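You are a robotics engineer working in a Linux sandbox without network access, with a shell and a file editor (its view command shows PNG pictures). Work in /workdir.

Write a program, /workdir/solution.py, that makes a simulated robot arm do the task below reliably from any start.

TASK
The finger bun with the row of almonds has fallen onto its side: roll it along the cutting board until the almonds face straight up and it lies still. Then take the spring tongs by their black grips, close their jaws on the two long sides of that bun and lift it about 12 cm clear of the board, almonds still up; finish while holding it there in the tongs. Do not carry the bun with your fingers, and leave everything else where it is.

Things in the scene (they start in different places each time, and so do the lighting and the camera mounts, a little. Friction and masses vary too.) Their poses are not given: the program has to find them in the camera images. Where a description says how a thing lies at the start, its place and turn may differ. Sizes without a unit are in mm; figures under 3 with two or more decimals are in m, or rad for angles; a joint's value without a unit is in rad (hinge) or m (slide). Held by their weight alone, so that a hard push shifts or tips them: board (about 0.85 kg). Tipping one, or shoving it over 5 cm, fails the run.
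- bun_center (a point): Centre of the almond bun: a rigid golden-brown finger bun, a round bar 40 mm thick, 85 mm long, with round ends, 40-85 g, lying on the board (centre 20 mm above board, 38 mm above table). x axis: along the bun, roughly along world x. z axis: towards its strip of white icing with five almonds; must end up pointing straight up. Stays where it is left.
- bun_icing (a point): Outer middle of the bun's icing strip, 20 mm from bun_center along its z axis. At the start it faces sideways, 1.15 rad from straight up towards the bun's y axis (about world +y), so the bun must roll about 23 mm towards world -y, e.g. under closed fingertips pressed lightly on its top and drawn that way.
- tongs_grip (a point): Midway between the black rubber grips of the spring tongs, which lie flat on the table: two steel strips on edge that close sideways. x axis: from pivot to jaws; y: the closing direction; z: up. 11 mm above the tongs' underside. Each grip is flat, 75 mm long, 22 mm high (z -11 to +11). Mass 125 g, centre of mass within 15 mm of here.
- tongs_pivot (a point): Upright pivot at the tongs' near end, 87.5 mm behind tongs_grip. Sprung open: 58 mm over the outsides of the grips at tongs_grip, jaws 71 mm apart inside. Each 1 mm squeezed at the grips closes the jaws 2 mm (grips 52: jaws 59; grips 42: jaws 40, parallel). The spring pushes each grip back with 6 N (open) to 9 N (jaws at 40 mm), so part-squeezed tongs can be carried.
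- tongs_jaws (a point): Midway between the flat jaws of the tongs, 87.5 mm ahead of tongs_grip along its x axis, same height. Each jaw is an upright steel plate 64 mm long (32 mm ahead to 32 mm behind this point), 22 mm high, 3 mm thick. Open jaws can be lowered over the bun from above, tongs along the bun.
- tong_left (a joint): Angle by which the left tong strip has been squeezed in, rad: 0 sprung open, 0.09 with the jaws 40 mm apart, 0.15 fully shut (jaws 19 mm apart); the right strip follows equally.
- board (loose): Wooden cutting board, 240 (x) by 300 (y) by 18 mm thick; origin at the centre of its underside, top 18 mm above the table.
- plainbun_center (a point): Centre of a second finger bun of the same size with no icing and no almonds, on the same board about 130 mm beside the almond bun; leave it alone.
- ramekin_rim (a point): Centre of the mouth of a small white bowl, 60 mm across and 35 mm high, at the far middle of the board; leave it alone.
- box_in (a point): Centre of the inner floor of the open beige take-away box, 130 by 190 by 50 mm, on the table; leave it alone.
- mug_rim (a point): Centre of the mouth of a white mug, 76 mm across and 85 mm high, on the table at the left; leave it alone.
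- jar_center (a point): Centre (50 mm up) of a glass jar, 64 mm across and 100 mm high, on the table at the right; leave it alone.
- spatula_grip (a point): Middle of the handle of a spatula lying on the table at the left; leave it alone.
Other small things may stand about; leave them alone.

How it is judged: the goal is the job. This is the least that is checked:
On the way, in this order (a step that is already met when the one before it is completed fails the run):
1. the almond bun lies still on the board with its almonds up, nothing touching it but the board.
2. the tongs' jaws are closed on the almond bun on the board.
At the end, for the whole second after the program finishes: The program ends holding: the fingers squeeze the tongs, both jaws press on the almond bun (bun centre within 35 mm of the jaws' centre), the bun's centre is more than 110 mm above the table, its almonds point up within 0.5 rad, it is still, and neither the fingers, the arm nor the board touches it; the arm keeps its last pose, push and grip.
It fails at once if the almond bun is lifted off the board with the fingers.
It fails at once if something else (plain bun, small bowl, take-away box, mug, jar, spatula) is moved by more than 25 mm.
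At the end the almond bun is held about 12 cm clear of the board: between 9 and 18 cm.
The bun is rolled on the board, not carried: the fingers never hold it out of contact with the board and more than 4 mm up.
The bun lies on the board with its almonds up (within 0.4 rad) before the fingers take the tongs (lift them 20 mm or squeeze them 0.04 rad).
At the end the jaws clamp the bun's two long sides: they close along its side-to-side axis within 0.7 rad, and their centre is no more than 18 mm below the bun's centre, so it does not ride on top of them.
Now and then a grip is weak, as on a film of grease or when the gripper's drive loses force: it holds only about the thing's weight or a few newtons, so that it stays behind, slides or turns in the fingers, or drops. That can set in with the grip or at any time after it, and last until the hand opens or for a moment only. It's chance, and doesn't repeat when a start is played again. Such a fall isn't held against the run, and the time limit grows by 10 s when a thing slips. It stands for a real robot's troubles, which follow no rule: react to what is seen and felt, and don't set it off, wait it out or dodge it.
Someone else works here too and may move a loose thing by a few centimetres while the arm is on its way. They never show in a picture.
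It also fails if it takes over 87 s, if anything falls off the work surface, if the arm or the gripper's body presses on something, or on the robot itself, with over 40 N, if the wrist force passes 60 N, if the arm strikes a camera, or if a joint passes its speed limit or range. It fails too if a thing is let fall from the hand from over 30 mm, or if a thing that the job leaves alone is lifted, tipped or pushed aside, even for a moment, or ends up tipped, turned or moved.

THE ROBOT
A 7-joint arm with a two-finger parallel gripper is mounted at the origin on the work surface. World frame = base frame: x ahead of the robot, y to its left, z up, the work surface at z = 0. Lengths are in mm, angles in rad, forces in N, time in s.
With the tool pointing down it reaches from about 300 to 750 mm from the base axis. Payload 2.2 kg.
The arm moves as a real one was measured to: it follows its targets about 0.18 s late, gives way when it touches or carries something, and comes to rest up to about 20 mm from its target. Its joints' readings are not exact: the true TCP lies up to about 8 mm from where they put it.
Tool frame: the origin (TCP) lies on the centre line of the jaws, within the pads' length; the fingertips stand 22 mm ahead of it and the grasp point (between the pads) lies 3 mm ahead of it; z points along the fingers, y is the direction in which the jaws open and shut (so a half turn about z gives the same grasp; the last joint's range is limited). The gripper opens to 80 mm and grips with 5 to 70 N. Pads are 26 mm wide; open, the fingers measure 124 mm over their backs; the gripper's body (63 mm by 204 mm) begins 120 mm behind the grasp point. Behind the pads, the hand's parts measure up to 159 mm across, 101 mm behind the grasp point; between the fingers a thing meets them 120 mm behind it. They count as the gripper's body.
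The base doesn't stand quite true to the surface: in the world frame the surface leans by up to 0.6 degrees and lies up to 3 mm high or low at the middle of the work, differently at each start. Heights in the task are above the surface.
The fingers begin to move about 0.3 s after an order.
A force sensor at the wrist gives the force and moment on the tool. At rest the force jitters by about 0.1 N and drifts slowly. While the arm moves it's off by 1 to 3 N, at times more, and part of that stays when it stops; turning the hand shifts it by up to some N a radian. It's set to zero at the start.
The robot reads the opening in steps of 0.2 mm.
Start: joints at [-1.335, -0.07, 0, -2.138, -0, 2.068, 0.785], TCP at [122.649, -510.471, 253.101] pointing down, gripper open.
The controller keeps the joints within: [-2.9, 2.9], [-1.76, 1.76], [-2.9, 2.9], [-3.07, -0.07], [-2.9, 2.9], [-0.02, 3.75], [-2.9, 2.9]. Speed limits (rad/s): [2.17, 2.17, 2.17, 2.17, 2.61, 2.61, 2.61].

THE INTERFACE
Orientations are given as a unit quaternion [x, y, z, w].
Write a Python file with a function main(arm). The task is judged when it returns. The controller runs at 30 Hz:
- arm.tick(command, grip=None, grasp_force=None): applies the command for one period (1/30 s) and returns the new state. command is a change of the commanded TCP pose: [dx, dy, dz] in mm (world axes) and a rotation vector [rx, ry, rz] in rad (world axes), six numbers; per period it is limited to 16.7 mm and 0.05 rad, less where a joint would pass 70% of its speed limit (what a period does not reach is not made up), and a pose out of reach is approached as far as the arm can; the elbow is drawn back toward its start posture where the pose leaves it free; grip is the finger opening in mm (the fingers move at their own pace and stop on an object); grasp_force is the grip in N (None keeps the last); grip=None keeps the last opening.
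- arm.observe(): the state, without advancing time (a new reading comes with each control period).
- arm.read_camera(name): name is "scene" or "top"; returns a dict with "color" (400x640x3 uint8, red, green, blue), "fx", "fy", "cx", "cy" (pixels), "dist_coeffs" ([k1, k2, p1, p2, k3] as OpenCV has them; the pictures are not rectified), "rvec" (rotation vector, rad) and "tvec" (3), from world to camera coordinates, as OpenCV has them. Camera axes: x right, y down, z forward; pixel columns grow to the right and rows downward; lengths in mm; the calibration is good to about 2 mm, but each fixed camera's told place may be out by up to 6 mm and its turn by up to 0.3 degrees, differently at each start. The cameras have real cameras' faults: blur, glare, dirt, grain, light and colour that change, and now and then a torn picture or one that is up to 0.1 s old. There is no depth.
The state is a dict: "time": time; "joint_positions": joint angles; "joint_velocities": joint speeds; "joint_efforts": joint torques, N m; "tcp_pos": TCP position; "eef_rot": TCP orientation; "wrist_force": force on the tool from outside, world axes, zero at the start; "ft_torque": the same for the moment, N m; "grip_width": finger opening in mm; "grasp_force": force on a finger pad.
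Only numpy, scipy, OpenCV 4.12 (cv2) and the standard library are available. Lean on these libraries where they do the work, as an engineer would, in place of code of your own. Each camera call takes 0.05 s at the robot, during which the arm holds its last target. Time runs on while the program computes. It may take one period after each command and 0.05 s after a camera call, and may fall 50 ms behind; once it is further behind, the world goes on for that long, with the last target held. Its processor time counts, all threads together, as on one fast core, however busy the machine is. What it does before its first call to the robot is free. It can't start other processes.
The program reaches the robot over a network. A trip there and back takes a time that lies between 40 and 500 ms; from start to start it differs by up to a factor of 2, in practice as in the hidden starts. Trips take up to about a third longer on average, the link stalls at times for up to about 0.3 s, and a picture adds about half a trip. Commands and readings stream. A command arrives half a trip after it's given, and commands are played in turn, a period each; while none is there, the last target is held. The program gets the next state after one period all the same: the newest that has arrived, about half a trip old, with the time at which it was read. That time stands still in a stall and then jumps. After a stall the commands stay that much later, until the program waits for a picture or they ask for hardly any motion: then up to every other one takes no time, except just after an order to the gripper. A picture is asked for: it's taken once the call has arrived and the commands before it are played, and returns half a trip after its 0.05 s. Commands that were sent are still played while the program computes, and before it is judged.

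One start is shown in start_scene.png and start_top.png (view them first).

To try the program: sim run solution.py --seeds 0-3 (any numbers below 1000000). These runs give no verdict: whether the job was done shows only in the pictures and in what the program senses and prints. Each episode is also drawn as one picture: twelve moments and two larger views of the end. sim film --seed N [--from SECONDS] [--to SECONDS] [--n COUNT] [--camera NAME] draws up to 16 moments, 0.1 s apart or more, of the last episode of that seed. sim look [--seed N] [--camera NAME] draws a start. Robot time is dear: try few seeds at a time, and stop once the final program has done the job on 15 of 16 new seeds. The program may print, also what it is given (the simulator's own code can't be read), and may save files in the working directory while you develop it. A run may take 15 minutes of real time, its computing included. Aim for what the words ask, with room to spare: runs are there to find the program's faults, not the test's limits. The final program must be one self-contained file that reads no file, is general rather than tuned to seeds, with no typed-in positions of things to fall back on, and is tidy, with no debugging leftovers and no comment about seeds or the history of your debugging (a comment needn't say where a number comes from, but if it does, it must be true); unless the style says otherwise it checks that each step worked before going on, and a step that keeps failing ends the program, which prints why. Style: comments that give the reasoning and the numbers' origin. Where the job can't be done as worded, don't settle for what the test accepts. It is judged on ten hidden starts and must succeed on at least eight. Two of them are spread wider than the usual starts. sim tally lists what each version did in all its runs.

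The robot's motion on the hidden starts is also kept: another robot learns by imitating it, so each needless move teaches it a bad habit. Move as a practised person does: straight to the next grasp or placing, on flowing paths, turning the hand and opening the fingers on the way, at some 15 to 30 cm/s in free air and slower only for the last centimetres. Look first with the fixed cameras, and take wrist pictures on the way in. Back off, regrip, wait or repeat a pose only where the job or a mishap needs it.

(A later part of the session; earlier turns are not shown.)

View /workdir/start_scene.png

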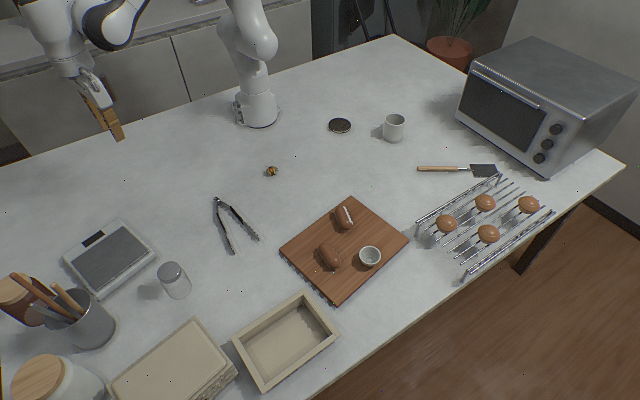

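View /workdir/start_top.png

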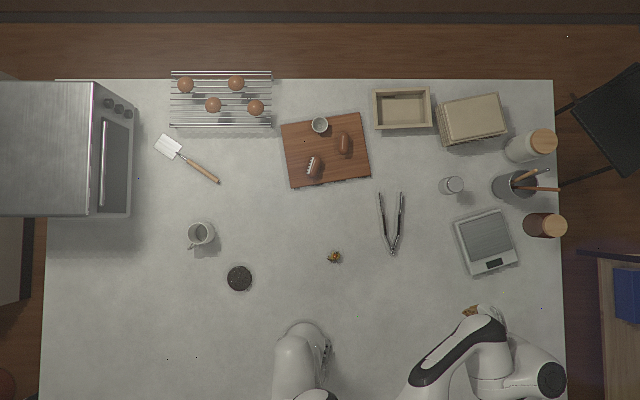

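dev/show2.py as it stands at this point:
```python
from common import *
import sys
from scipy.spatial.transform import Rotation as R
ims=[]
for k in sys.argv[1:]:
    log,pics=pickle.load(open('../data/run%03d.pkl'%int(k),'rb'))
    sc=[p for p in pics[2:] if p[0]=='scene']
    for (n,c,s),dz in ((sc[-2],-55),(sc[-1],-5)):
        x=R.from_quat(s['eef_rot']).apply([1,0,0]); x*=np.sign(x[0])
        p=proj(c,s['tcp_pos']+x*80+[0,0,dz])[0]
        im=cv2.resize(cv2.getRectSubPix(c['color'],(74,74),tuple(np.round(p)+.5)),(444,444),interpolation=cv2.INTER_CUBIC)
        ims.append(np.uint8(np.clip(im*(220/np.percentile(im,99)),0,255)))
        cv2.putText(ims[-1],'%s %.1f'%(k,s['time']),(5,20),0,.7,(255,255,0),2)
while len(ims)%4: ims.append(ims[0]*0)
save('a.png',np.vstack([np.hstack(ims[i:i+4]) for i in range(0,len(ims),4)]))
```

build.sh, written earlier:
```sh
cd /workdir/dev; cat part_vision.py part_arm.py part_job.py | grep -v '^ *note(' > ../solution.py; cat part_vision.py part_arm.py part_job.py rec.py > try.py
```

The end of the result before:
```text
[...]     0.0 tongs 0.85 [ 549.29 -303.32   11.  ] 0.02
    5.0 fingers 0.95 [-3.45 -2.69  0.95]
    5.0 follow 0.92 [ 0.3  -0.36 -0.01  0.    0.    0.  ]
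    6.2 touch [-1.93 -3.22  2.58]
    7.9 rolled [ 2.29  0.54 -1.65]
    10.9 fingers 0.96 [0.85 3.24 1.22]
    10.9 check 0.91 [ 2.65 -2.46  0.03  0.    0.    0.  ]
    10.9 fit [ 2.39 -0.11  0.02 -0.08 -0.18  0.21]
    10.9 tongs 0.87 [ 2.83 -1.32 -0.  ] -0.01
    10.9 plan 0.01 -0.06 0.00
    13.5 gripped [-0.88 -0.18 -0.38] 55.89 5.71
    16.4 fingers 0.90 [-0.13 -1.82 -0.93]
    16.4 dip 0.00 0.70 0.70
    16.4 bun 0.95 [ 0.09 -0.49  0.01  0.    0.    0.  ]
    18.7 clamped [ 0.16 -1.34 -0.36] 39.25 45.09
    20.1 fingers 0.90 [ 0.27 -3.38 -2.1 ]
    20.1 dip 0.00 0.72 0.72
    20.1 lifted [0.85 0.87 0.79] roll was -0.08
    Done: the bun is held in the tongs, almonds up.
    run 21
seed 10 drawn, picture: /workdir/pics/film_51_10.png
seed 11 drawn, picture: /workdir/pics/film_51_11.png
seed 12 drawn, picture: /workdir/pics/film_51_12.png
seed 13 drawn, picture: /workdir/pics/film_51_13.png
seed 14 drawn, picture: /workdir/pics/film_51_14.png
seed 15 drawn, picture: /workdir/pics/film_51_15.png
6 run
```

```bash
cd /workdir; cat dev/part_vision.py
```

```bash
cd /workdir; cat dev/part_arm.py; cat dev/rec.py dev/build.sh
```

```bash
cd /workdir; cat dev/part_job.py
```

```bash
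cd /workdir/dev; python3 show2.py 16 17 18 19 20 21; cd ..; sim tally; ls; ls dev data
```

```text
"""Roll the almond bun upright with the fingertips, then lift it with the spring tongs.

The top camera finds things; the scene camera, which sees past the arm, is compared with the
fingers just before each contact, because camera and arm may disagree by more than the 10 mm of
clearance at the grips and at the jaws. Lengths are in mm, angles in rad, forces in N.
"""
import collections
import itertools

import cv2
import numpy as np
from scipy.optimize import least_squares
from scipy.spatial.transform import Rotation
from scipy.special import expit

# ---- Given in the task ----
BOARD_TOP, BOARD_HALF = 18.0, (120.0, 150.0)
BUN_R = 20.0
BUN_HALF = 22.5            # half the straight part: 85 / 2 - BUN_R
BUN_Z = BOARD_TOP + BUN_R
FALLEN_ROLL = 1.15
BOWL_R, BOWL_RIM_Z = 30.0, BOARD_TOP + 35.0
TONGS_HALF_HEIGHT = 11.0
GRIP_TO_JAWS = 87.5        # the pivot lies as far behind the grips
JAW_HALF_LENGTH = 32.0
TONGS_OPEN = 0.09          # between an open strip and the centre line
FINGERTIP = 22.0           # ahead of the TCP
MID_REACH = np.array([525.0, 0.0, 0.0])     # of 300..750: the middle of whole-table searches

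# ---- Fitted to camera pictures ----
ICING = (31.4, 11.0, 20.5, 17.0)            # half length, half width, z of its top and of its foot
ALMOND, ALMOND_Z, ALMOND_PITCH = (2.9, 6.9, 2.2), 21.8, 12.0      # half sizes x, y, z; height; spacing
FINGER_HALF_WIDTH = 12.0
FINGER_PROFILE = ((22, 3), (-16, 21.5), (-55, 35), (-100, 35))   # (tool z, thickness): a wedge

UP = np.array([0.0, 0.0, 1.0])


# =============================== Geometry ===============================

def axes(yaw, pitch=0.0):
    """Frame whose x axis heads along `yaw` and dips by `pitch`."""
    cy, sy, cp, sp = np.cos(yaw), np.sin(yaw), np.cos(pitch), np.sin(pitch)
    return np.array([[cy * cp, -sy, cy * sp], [sy * cp, cy, sy * sp], [-sp, 0.0, cp]])


def wrap(angle, period=2 * np.pi):
    return (angle + period / 2) % period - period / 2


def spread(limit, step):
    """Values from -limit to limit, with zero among them."""
    return step * np.arange(-round(limit / step), round(limit / step) + 1)


def box(xs, ys, zs):
    return np.array(list(itertools.product(xs, ys, zs)), float)


def board_solid(board):
    """Corners of the board, whose pose is (x, y, yaw); the odd ones are its top."""
    x, y = BOARD_HALF
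    return np.r_[board[:2], 0] + box((-x, x), (-y, y), (0, BOARD_TOP)) @ axes(board[2]).T


def bowl_rim(bowl):
    angles = np.linspace(0, 2 * np.pi, 16, endpoint=False)
    return np.r_[bowl, BOWL_RIM_Z] + BOWL_R * np.c_[np.cos(angles), np.sin(angles), 0 * angles]


def bun_core(bun):
    """Points along the axis of a bun whose pose begins (x, y, yaw)."""
    return np.r_[bun[:2], BUN_Z] + np.outer(np.linspace(-BUN_HALF, BUN_HALF, 5), axes(bun[2])[:, 0])


def tongs_solids(grip, yaw, pitch=0.0, opening=TONGS_OPEN):
    """(black grips, steel parts) as convex solids; `opening` is each strip's angle from parallel."""
    heights = (-TONGS_HALF_HEIGHT, TONGS_HALF_HEIGHT)
    # Grip, neck and jaw of the left strip when parallel, measured from the pivot.
    parts = [box((50, 125), (15, 21), heights),
             np.vstack([box((0,), (0, 3), heights), box((50,), (17, 20), heights)]),
             box((125, 207), (20, 23), heights)]
    placed = [grip + ((part @ axes(opening).T) * [1, side, 1] - [GRIP_TO_JAWS, 0, 0]) @ axes(yaw, pitch).T
              for part in parts for side in (1, -1)]
    return placed[:2], placed[2:]


# The arm's links (a, d, alpha; modified Denavit-Hartenberg). They reproduce the reported TCP.
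LINKS = ((0, 333, 0), (0, 0, -np.pi / 2), (0, 316, np.pi / 2), (82.5, 0, np.pi / 2),
         (-82.5, 384, -np.pi / 2), (0, 0, np.pi / 2), (88, 0, np.pi / 2))
TO_FLANGE, TO_TCP = 107.0, 290.3            # from the last joint


def joint_lines(joints):
    """A point on each joint's axis, and the axis."""
    frame, origin, pivots, spins = np.eye(3), np.zeros(3), [], []
    for (a, d, alpha), angle in zip(LINKS, joints):
        c, s = np.cos(alpha), np.sin(alpha)
        frame = frame @ [[1, 0, 0], [0, c, -s], [0, s, c]]
        origin = origin + frame @ [a, 0, d]
        frame = frame @ axes(angle)
        pivots.append(origin)
        spins.append(frame[:, 2])
    return np.array(pivots), np.array(spins)


def robot_solids(state, shift):
    """(fingers, everything else that can block a view) at `shift` from where the joints put them."""
    tcp, turn, gap = state["tcp_pos"] + shift, Rotation.from_quat(state["eef_rot"]), state["grip_width"] / 2
    width = (-FINGER_HALF_WIDTH, FINGER_HALF_WIDTH)
    fingers = [tcp + turn.apply(np.vstack([box(width, (side * gap, side * (gap + thick)), (z,))
                                           for z, thick in FINGER_PROFILE])) for side in (-1, 1)]
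    body = tcp + turn.apply(box((-35, 35), (-106, 106), (-112, -260)))
    pivots, cube = joint_lines(state["joint_positions"])[0] + shift, box(*[(-75, 75)] * 3)
    links = [np.vstack([pivots[i] + cube, pivots[i + 1] + cube]) for i in (3, 5)]     # forearm, wrist
    return fingers, [body] + links


# =============================== Pictures ===============================

class Picture:
    """One frame with its camera model."""

    def __init__(self, frame):
        self.rgb = frame["color"].astype(np.float32)
        self.K = np.array([[frame["fx"], 0, frame["cx"]], [0, frame["fy"], frame["cy"]], [0, 0, 1]])
        self.dist = np.array(frame["dist_coeffs"], float)
        self.R = cv2.Rodrigues(np.array(frame["rvec"], float))[0]
        self.eye = -self.R.T @ np.array(frame["tvec"], float)

    def project(self, points):
        local = (np.asarray(points, float) - self.eye) @ self.R.T
        uv = cv2.projectPoints(local.reshape(-1, 3), np.zeros(3), np.zeros(3), self.K, self.dist)[0]
        return uv.reshape(local.shape[:-1] + (2,))

    def rays(self, uv):
        xy = cv2.undistortPoints(np.asarray(uv, float).reshape(-1, 1, 2), self.K, self.dist)
        d = np.c_[xy[:, 0], np.ones(len(xy))] @ self.R
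        return (d / np.linalg.norm(d, axis=1, keepdims=True)).reshape(np.shape(uv)[:-1] + (3,))

    def on_plane(self, uv, z):
        d = self.rays(uv)
        return self.eye + d * (z - self.eye[2]) / d[..., 2:]

    def displaced(self, point, offset):
        """The point at the same height that appears `offset` pixels from `point`."""
        return self.on_plane(self.project(point) + offset, point[2])

    def sideways(self, point, offset):
        """The shift across the view that moves `point` by `offset` pixels."""
        return self.mm_per_pixel(point) * offset @ self.R[:2]

    def mm_per_pixel(self, point):
        return (self.R @ (point - self.eye))[2] / self.K[0, 0]

    def draw(self, solids, pixel, half):
        """Soft silhouette of convex solids, in the square of `half` pixels around `pixel`."""
        size, fine = 2 * half + 1, 4
        canvas = np.zeros((size * fine, size * fine), np.uint8)
        for corners in solids:
            uv = (self.project(corners) - pixel + half + 0.5) * fine - 0.5
            cv2.fillConvexPoly(canvas, cv2.convexHull(np.int32(np.round(uv * 16))), 255, shift=4)
        cover = cv2.resize(canvas, (size, size), interpolation=cv2.INTER_AREA)
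        return cv2.GaussianBlur(cover.astype(np.float32) / 255, (0, 0), 0.6)

    def cover(self, solids, margin):
        """Mask of the solids, grown by `margin` pixels (shrunk if negative)."""
        mask = np.zeros(self.rgb.shape[:2], np.uint8)
        for corners in solids:
            cv2.fillConvexPoly(mask, cv2.convexHull(np.int32(np.round(self.project(corners)))), 1)
        return np.float32((cv2.dilate if margin > 0 else cv2.erode)(mask, disc(abs(margin))))

    def clear_of(self, solids, margin=2):
        return 1 - self.cover(solids, margin)

    def reachable(self):
        """Mask of the table ahead of the robot, with half the tongs' length round its reach."""
        angles = np.linspace(-1.2, 1.2, 25)
        ring = [(r * np.cos(a), r * np.sin(a), 0) for r, way in ((200, 1), (870, -1)) for a in angles[::way]]
        return cv2.fillPoly(np.zeros(self.rgb.shape[:2], np.float32), [np.int32(self.project(ring))], 1)


def disc(radius):
    return cv2.getStructuringElement(cv2.MORPH_ELLIPSE, (2 * radius + 1,) * 2)


def crop(image, pixel, half):
    return cv2.getRectSubPix(image, (2 * half + 1,) * 2, (float(pixel[0]), float(pixel[1])))


def slide(image, template):
    return cv2.matchTemplate(np.float32(image), np.float32(template), cv2.TM_CCORR)


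def vertex(values, i):
    """Index `i` of a maximum, refined by the parabola through its neighbours."""
    if not 0 < i < len(values) - 1:
        return float(i)
    a, b, c = values[i - 1:i + 2]
    return i + float(np.clip(0.5 * (a - c) / min(a - 2 * b + c, -1e-9), -0.5, 0.5))


def peak(scores):
    """Best score of a square map, and its offset (u, v) from the map's middle."""
    v, u = np.unravel_index(scores.argmax(), scores.shape)
    return scores[v, u], np.array([vertex(scores[v], u), vertex(scores[:, u], v)]) - len(scores) // 2


def sweep(match, angles):
    """Best (score, offset, angle) over the score maps `match(angle)`."""
    scores, offsets = zip(*(peak(match(angle)) for angle in angles))
    best = int(np.argmax(scores))
    return scores[best], offsets[best], np.interp(vertex(scores, best), range(len(angles)), angles)


def chroma(rgb):
    """Colour without brightness, so that shade counts little; the 20 tames grain in the dark."""
    return (rgb + 20 / 3) / (rgb.sum(-1, keepdims=True) + 20)


def detail(rgb, width):
    """Log brightness without what varies slowly (glare, soft shadow)."""
    level = np.log(rgb + 10)
    return level - cv2.GaussianBlur(level, (0, 0), width)


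# =============================== Finding the hand ===============================

def change_since(empty, pic, pixel, half):
    """How much each pixel differs from the view without the hand: under 0.15 for grain and soft
    shadow, over 0.5 for most of the fingers. Shadow hardly alters hue, so hue counts for more."""
    now, then = (np.log(crop(p.rgb, pixel, half) + 15) for p in (pic, empty))
    change = now - then
    change -= np.median(change.reshape(-1, 3), axis=0)              # the light drifts
    shade = change.mean(-1)
    hue = np.linalg.norm(cv2.GaussianBlur(change - shade[..., None], (0, 0), 0.7), axis=-1)
    return np.hypot(2.5 * hue, shade)


def find_fingers(pic, empty, state, guess, grips=(), steel=()):
    """(score 0..1, where the camera sees the fingers less where the joints put them).

    The fingers' silhouette is slid over what has changed since `empty`. The black `grips` of held
    tongs add to the silhouette; their `steel` mirrors whatever is around it and is left out.
    """
    tcp = state["tcp_pos"] + guess
    fingers, rest = robot_solids(state, guess)
    pixel, half, reach = np.round(pic.project(tcp)), 34, 7          # 7 pixels: some 18 mm
    shape = pic.draw([*fingers, *grips], pixel, half)
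    lower = tcp + Rotation.from_quat(state["eef_rot"]).apply(box((-45, 45), (-85, 85), (-40, 45)))
    window = cv2.dilate(shape, disc(4)) * pic.draw([lower], pixel, half) * crop(pic.clear_of(rest[:1]), pixel, half)
    window *= np.maximum(crop(pic.clear_of(steel, 1), pixel, half), shape > 0.9)
    outside, inside = (part * window > 0.9 for part in (1 - shape, shape))
    if min(outside.sum(), inside.sum()) < 20:
        return 0.0, guess

    amount = change_since(empty, pic, pixel, half + reach)
    if not grips:               # then nothing grey counts, such as tongs that were moved meanwhile
        ochre = np.log(pic.rgb + 15) @ np.float32([1, 0, -1])
        ochre = cv2.GaussianBlur(crop(ochre, pixel, half + reach), (0, 0), 0.6) - np.median(ochre[::4, ::4])
        amount *= np.clip(ochre / 0.2, 0, 1)
    template, offset = (2 * shape - 1) * window, np.zeros(2)
    for _ in range(2):
        # Edges lie halfway between the change just inside the silhouette and that outside it.
        around = crop(amount, half + reach + offset, half)
        low, high = np.percentile(around[outside], 40), np.percentile(around[inside], 40)
        share = np.clip((amount - low) / np.clip(high - low, 0.15, 0.55), 0, 1)
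        score, offset = peak(slide(2 * share - 1, template))
    return score / np.abs(template).sum(), guess + pic.sideways(tcp, offset)


def tongs_presence(pic, empty, usable, grip, yaw, pitches, opening):
    """For each pitch, the share of the held tongs' silhouette that has changed since `empty`."""
    pixel, half = np.round(pic.project(grip)), int(135 / pic.mm_per_pixel(grip))
    share, seen = np.clip((change_since(empty, pic, pixel, half) - 0.1) / 0.35, 0, 1), crop(usable, pixel, half)
    shapes = (seen * pic.draw(sum(tongs_solids(grip, yaw, pitch, opening), []), pixel, half) for pitch in pitches)
    return np.array([(shape * share).sum() / (shape.sum() + 20) for shape in shapes])


# =============================== Finding the tongs ===============================

class TongsView:
    """A picture reduced to thin dark things, to be matched with the tongs."""

    def __init__(self, pic, usable):
        self.pic, self.usable = pic, usable
        grey = pic.rgb.mean(-1)
        around = cv2.morphologyEx(cv2.GaussianBlur(grey, (0, 0), 1.2), cv2.MORPH_CLOSE, np.ones((15, 15)))
        self.dark = usable * np.clip(1 - grey / (around + 1), 0, 1) ** 2    # squared: grips beat shadows

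    def match(self, grip, yaw, reach_mm):
        """Map of the normalised correlation for shifts of up to `reach_mm`."""
        scale = self.pic.mm_per_pixel(grip)
        pixel, half, reach = np.round(self.pic.project(grip)), int(135 / scale), int(reach_mm / scale)
        black, steel = (self.pic.draw(s, pixel, half) for s in tongs_solids(grip, yaw))
        template = black ** 2 + 0.15 * steel
        window = cv2.dilate(np.float32(black + steel > 0.2), disc(4))
        image, seen = (crop(x, pixel, half + reach) for x in (self.dark, self.usable))
        # The floors keep blank table and mostly hidden places from scoring.
        energy = slide(image ** 2, window) + 0.0005 * window.sum()
        shown = np.maximum(slide(seen, template ** 2), 0.4 * (template ** 2).sum())
        return slide(image, template) / np.sqrt(energy * shown)

    def best(self, grip, yaws, reach_mm):
        score, offset, yaw = sweep(lambda yaw: self.match(grip, yaw, reach_mm), yaws)
        return score, self.pic.displaced(grip, offset), yaw

    def track(self, grip, yaw, reach_mm=60, turn=0.6):
        """(score, grip, yaw) near a known pose: coarse, then fine."""
        _, grip, yaw = self.best(grip, yaw + spread(turn, 0.1), reach_mm)
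        return self.best(grip, yaw + spread(0.09, 0.03), 12)

    def find(self):
        """Search all the arm can reach, then settle which end has the jaws."""
        _, grip, yaw = self.best(MID_REACH + TONGS_HALF_HEIGHT * UP, spread(np.pi, 0.125), 560)
        return max((self.track(grip, yaw + flip, 25, 0.1) for flip in (0, np.pi)), key=lambda found: found[0])
< truncated lines 317-324 >
...= colour[..., 0] - colour[..., 2]
    brown -= np.median(brown[pic.reachable() > 0])          # mostly grey table
    centre = np.r_[board[:2], BOARD_TOP]
    scale = pic.mm_per_pixel(centre)
    pixel, half = np.round(pic.project(centre)), int(225 / scale)
    # The wood is 0.15 to 0.3 browner than the table, but only some 0.05 under glare.
    image = crop(usable * np.clip((brown - 0.04) / 0.03, -1, 1), pixel, half + int(reach_mm / scale))

    def match(yaw):
        shape = pic.draw([board_solid(np.r_[board[:2], yaw])], pixel, half)
        return slide(image, shape / shape.sum())

    score, offset, yaw = sweep(match, board[2] + turns)
    return score, np.r_[pic.displaced(centre, offset)[:2], yaw]


def find_board(top, usable):
    _, board = match_board(top, usable * top.reachable(), MID_REACH, spread(np.pi / 2, 0.2), 350)
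    return match_board(top, usable, board, spread(0.12, 0.03), 20)


def find_bowl(top, board):
    """(x, y) of the bowl: the thin bright ring of its rim, in blue, where the wood is dark."""
    centre = np.r_[board[:2], BOWL_RIM_Z]
    scale = top.mm_per_pixel(centre)
    k = spread(BOWL_R / scale + 4, 1)
    miss = np.hypot(*np.meshgrid(k, k)) - (BOWL_R - 1) / scale
    ring = np.exp(-miss ** 2 / 1.5) - np.exp(-(miss - 2) ** 2 / 1.5)
    bright = np.clip(detail(top.rgb[..., 2], 2.0), -0.2, 0.2) * top.cover([board_solid(board)], 3)
    _, offset = peak(slide(crop(bright, top.project(centre), int(170 / scale) + len(k) // 2), ring))
    return top.displaced(centre, offset)[:2]


# =============================== Finding the buns ===============================

def pass_by(origins, d):
    """For lines in the bun's frame: their offset from its core line, and the x where they pass."""
    t = -(origins[..., 1] * d[..., 1] + origins[..., 2] * d[..., 2]) / (d[..., 1] ** 2 + d[..., 2] ** 2)
    x = origins[..., 0] + t * d[..., 0]
    r = origins - np.outer(np.clip(x, -BUN_HALF, BUN_HALF), [1, 0, 0])
    return r - (r * d).sum(-1, keepdims=True) * d, x


class BunView:
    """The pixels around a bun in one picture, and a rendering to compare them with.

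    The crust has almost the board's colour, so no threshold finds it. The patch is instead
    explained as a sum of layers (board, shadow, shaded crust, icing, almonds) whose shapes follow
    from the pose and whose colours are solved for, which makes the fit independent of the light.
    A pose is (x, y, yaw, roll, light x, light y): roll leans the almonds towards the bun's y axis,
    and the last two give the direction of the lamp that casts the shadow.
    """

    # Blue less half of red makes icing stand out more than glints, which keep the crust's red.
    # USUAL holds the layers' rough levels in that mix, for searches that come before any fit.
    MIX = np.float32([-0.55, 0, 1])
    USUAL = np.array([-8, 3, 0, 0, -16, 0, 0, 0, -8, 80, -75], float)

    def __init__(self, pic, usable, pose, z=BUN_Z, margin=11):
        self.pic, self.z = pic, z
        centre, frame = np.r_[pose[:2], z], axes(pose[2])
        scale = pic.mm_per_pixel(centre)
        self.pixel, self.half = np.round(pic.project(centre)), int((47 + margin) / scale)
        self.blur = 0.27 * scale        # the softness of edges, fitted with the sizes
        uv = np.dstack(np.meshgrid(*[spread(self.half, 1)] * 2)).reshape(-1, 2)
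        rays = pic.rays(uv + self.pixel)
        self.near = np.linalg.norm(pass_by((pic.eye - centre) @ frame, rays @ frame)[0], axis=1) < BUN_R + margin
        self.rays, self.ramp = rays[self.near], uv[self.near] / self.half
        self.ground = pic.on_plane(uv[self.near] + self.pixel, z - BUN_R)
        self.rgb = crop(pic.rgb, self.pixel, self.half).reshape(-1, 3)[self.near]
        self.usable = crop(usable, self.pixel, self.half).ravel()[self.near]
        self.weight, self.noise = self.usable, 1.0

    def layers(self, pose):
        x, y, yaw, roll, *light = pose
        centre, frame, blur = np.array([x, y, self.z]), axes(yaw), self.blur
        eye, d = (self.pic.eye - centre) @ frame, self.rays @ frame
        offset, passing = pass_by(eye, d)
        miss = np.linalg.norm(offset, axis=1)
        crust = expit((BUN_R - miss) / blur)
        normal = offset / np.maximum(miss, BUN_R)[:, None]
        normal -= d * np.sqrt(1.02 - (normal ** 2).sum(1, keepdims=True))
        lamp = np.r_[light, 1.0] @ frame / np.hypot(1, np.hypot(*light))
        shadow = expit((BUN_R - np.linalg.norm(pass_by((self.ground - centre) @ frame, lamp)[0], axis=1)) / 2)

        # Icing and almonds are laid out by where each ray passes the bun: across it and along it.
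        steep = np.hypot(d[:, 1], d[:, 2])
        across, slant = (eye[2] * d[:, 1] - eye[1] * d[:, 2]) / steep, d[:, 0] / steep
        away = roll - np.arctan2(eye[1], eye[2])            # how far they are turned from the camera
        c, s = np.cos(away), np.sin(away)

        def between(value, low, high, soft=blur):
            return expit((high - value) / soft) - expit((low - value) / soft)

        # The icing is a flat bar sunk into the crust. Its sides are a little darker than its face.
        length, width, top, foot = ICING
        cy, cz = width * np.array([-1, 1, -1, 1]), np.array([top, top, foot, foot])
        corners = cy * c + cz * s
        corners = np.where(cz * c > cy * s, corners, np.sign(s) * np.maximum(np.abs(corners), BUN_R))
        depth = np.clip((top - across * s) / max(c, 0.2), 0, np.sqrt(np.maximum(top ** 2 + width ** 2 - across ** 2, 0)))
        along, end_face = passing - depth * slant, (top - foot) * max(c, 0) * -slant
        face = between(across, corners[0], max(corners[:2])) * between(along, -length, length, blur / steep)
        icing = between(across, corners.min(), corners.max()) * between(
            along, -length + np.minimum(end_face, 0), length + np.maximum(end_face, 0), blur / steep)

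        # Five flat ellipsoids lie across it.
        ax, ay, az = ALMOND
        aside, wide = across - ALMOND_Z * s, np.hypot(ay * c, az * s)
        along = passing - (ALMOND_Z * c - aside * s * c * (ay ** 2 - az ** 2) / wide ** 2) * slant
        thick = np.hypot(ax, slant * ay * az / wide)
        almonds = between(aside, -wide, wide) * (1 - crust * expit(-10 * c - 1)) * between(
            along[:, None] - spread(2, 1) * ALMOND_PITCH, -thick[:, None], thick[:, None], (blur / steep)[:, None]).sum(1)

        board, crust = (1 - crust) * (1 - icing), crust * (1 - icing)
        return np.column_stack([board, board * shadow, board[:, None] * self.ramp,
                                crust, crust[:, None] * normal, crust * np.maximum(normal @ lamp, 0),
                                0.8 * icing + 0.2 * face, almonds])

    def render(self, pose):
        layers = self.layers(pose)
        weighted = layers.T * self.weight ** 2
        self.colours = np.linalg.solve(weighted @ layers + 0.01 * np.eye(len(weighted)), weighted @ self.rgb)
        return layers @ self.colours

    def residuals(self, pose):
        """Hue counts more than brightness: it marks the crust's outline, and shadows hardly alter it."""
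        error = (self.render(pose) - self.rgb) * self.weight[:, None] / self.noise
        return 2.5 * error - 1.5 * error.mean(1, keepdims=True)

    def reweight(self, pose):
        """Discount what the model lacks (glints, dirt, stray shadows), and the bright icing, whose
        small misfits would drown the faint outline from which the roll follows."""
        icing = cv2.GaussianBlur(self.square(self.layers(pose)[:, -2:].sum(1)), (0, 0), 0.8).ravel()[self.near]
        self.weight = self.usable / (1 + np.clip(4 * icing, 0, 2))
        error = np.linalg.norm(self.render(pose) - self.rgb, axis=1) * self.weight
        self.noise = 0.5 + error.sum() / (self.usable.sum() + 1)
        self.weight = self.weight / np.hypot(1, error / (1.5 * self.noise))

    def square(self, values):
        """Per-pixel values laid back into the square patch."""
        image = np.zeros((len(self.near),) + values.shape[1:], np.float32)
        image[self.near] = values
        return image.reshape((2 * self.half + 1,) * 2 + values.shape[1:])

    def correlate(self, values, channel, usable, reach):
        """Map of the correlation of per-pixel `values` with `channel`, over the usable pixels."""
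        window, template = self.square(np.ones(len(values))), self.square(values - values.mean())
        seen = crop(usable, self.pixel, self.half + reach)
        image = crop(channel, self.pixel, self.half + reach) * seen
        count, sum_t, sum_i = slide(seen, window) + 1e-3, slide(seen, template), slide(image, window)
        spread_t = np.maximum(slide(seen, template ** 2) - sum_t ** 2 / count, 0.5 * (template ** 2).sum())
        spread_i = np.maximum(slide(image ** 2, window) - sum_i ** 2 / count, len(values))
        return (slide(image, template) - sum_t * sum_i / count) / np.sqrt(spread_t * spread_i)


def search_bun(pic, usable, bun, turns, reach_mm, z=BUN_Z, margin=11):
    """Slide renderings of the bun, turned by each of `turns`, over the picture: (score, pose)."""
    centre, white = np.r_[bun[:2], z], pic.rgb @ BunView.MIX
    reach = int(reach_mm / pic.mm_per_pixel(centre))

    def match(yaw):
        pose = np.r_[bun[:2], yaw, bun[3:]]
        view = BunView(pic, usable, pose, z, margin)
        return view.correlate(view.layers(pose) @ view.USUAL, white, usable, reach)

    score, offset, yaw = sweep(match, bun[2] + turns)
    return score, np.r_[pic.displaced(centre, offset)[:2], yaw, bun[3:]]


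def fit_bun(views, bun, z=BUN_Z, margin=11):
    """Refine a pose in views [(picture, usable mask)...]. Yaw, roll and light are shared; each
    camera has its own (x, y), as their told places disagree. The first one's is returned."""
    def poses(v):
        return [np.r_[xy, v[:4]] for xy in v[4:].reshape(-1, 2)]

    def residuals(v):
        return np.concatenate([q.residuals(p).ravel() for q, p in zip(patches, poses(v))] + [v[2:4]])

    v = np.r_[bun[2:], np.tile(bun[:2], len(views))]
    for _ in range(2):
        patches = [BunView(pic, usable, p, z, margin) for (pic, usable), p in zip(views, poses(v))]
        for patch, pose in zip(patches, poses(v)):
            patch.reweight(pose)
        v = least_squares(residuals, v, x_scale=[0.03, 0.05, 0.1, 0.1] + [1] * (len(v) - 4),
                          max_nfev=8, ftol=1e-3).x
    return poses(v)[0]


def with_roll(bun, roll):
    """The pose with another roll whose icing looks to be in the same place from above."""
    aside = 0.85 * BUN_R * (np.sin(bun[3]) - np.sin(roll))
    return np.r_[bun[:2] + aside * axes(bun[2])[:2, 1], bun[2], roll, bun[4:]]


def find_bun(views, board, rolls):
    """Search the whole board in the first view for the almond bun, lying near one of `rolls`:
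    (score, pose)."""
    # The wide margin takes in the true icing when the template sits on a glint beside it.
    found = [search_bun(*views[0], np.r_[board[:2], 0, roll, 0, 0], spread(np.pi / 2, 0.2), 170, margin=28)
             for roll in rolls]
    score, best = max(found, key=lambda f: f[0])
    # From above the icing hardly tells which side the crust is on, so compare the choices in all views.
    patches = [BunView(*view, with_roll(best, 0.0), margin=28) for view in views]

    def misfit(pose):
        return sum(np.log(1 + np.linalg.norm(patch.residuals(pose), axis=1).sum()) for patch in patches)

    lights = list(itertools.product(spread(0.7, 0.7), repeat=2))
    starts = [min((np.r_[pose[:4], light] for light in lights), key=misfit) for _, pose in found]
    return score, min((fit_bun(views, start) for start in starts), key=misfit)


def find_plain_bun(views, bun):
    """(x, y, yaw) of the other bun, which is lit like the almond bun and lies about 130 mm away.
    It is faint, so the views' scores are added on a common grid."""
    step, k = 4.0, spread(220, 4.0)
    grid = np.dstack([*np.meshgrid(k, k), np.zeros((len(k),) * 2)])
    apart = np.linalg.norm(grid, axis=-1)
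    centre, prepared = np.r_[bun[:2], BUN_Z], []
    unsloped = [0, 1, 4, 5, 6, 7, 8]        # layers of board and crust, less the light's local slope
    for pic, usable in views:
        known = BunView(pic, usable, bun)
        known.render(bun)
        reach = int(240 / pic.mm_per_pixel(centre))
        uv = np.float32(pic.project(centre + grid[::10, ::10]) - pic.project(centre) + reach)
        prepared.append((pic, usable * pic.clear_of([bun_core(bun)], 8), known.colours, reach,
                         cv2.remap(uv, np.float32(grid[..., :2] - k[0]) / (10 * step), None, cv2.INTER_LINEAR)))

    def match(yaw):
        pose, total = np.r_[bun[:2], yaw, np.pi, bun[4:]], -((apart - 130) / 150) ** 2      # icing underneath
        for pic, usable, colours, reach, uv in prepared:
            view = BunView(pic, usable, pose)
            rgb = view.layers(pose)[:, unsloped] @ colours[unsloped]
            for mix in np.float32([[1, 1, 1], [2, -2, -1]]):        # brightness, and the crust's redness
                scores = view.correlate(rgb @ mix, pic.rgb @ mix, usable, reach)
                total = total + cv2.remap(scores, uv, None, cv2.INTER_LINEAR)
        return total

    _, offset, yaw = sweep(match, spread(np.pi / 2, 0.3))
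    return np.r_[bun[:2] + step * offset, yaw]


def follow_bun(before, now, bun):
    """Find the bun of one view again in a later one from the same camera: (score, pose).

    From the scene camera the sideways icing is only a sliver that a glint can mimic; the earlier
    picture, glints and all, is then a safer template than the rendering.
    """
    step, half, reach = 2.0, 28, 30                      # mm per cell; cells
    k = spread(half + reach, 1) * step
    grid = np.dstack([*np.meshgrid(k, k), np.zeros((len(k),) * 2)])
    uv = np.float32(now[0].project(grid + np.r_[bun[:2], BUN_Z + 0.4 * BUN_R]))     # the visible upper half

    def from_above(view):
        rgb, usable = (cv2.remap(image, uv, None, cv2.INTER_LINEAR) for image in (view[0].rgb, view[1]))
        rgb = np.where(usable[..., None] > 0.5, rgb, np.median(rgb[half:-half, half:-half], axis=(0, 1)))
        return np.dstack([detail(cv2.GaussianBlur(rgb, (0, 0), 1.0), 5), usable]) * usable[..., None]

    local = np.abs(grid @ axes(bun[2]))
    near = np.hypot(np.maximum(local[..., 0] - BUN_HALF, 0), local[..., 1]) < BUN_R + 8
    then, image = from_above(before) * near[..., None], from_above(now)[..., :3]

    def match(turn):
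        rotation = cv2.getRotationMatrix2D((half + reach,) * 2, -np.degrees(turn), 1)
        turned = cv2.warpAffine(then, rotation, near.shape)[reach:-reach, reach:-reach]
        template, window = turned[..., :3], turned[..., 3]
        energy = slide((image ** 2).sum(-1), window) + 0.1
        return slide(image, template) / np.sqrt(energy * ((template ** 2).sum() + 0.1))

    score, offset, turn = sweep(match, spread(0.5, 0.1))
    return score, bun + np.r_[offset * step, turn, 0, 0, 0]
```

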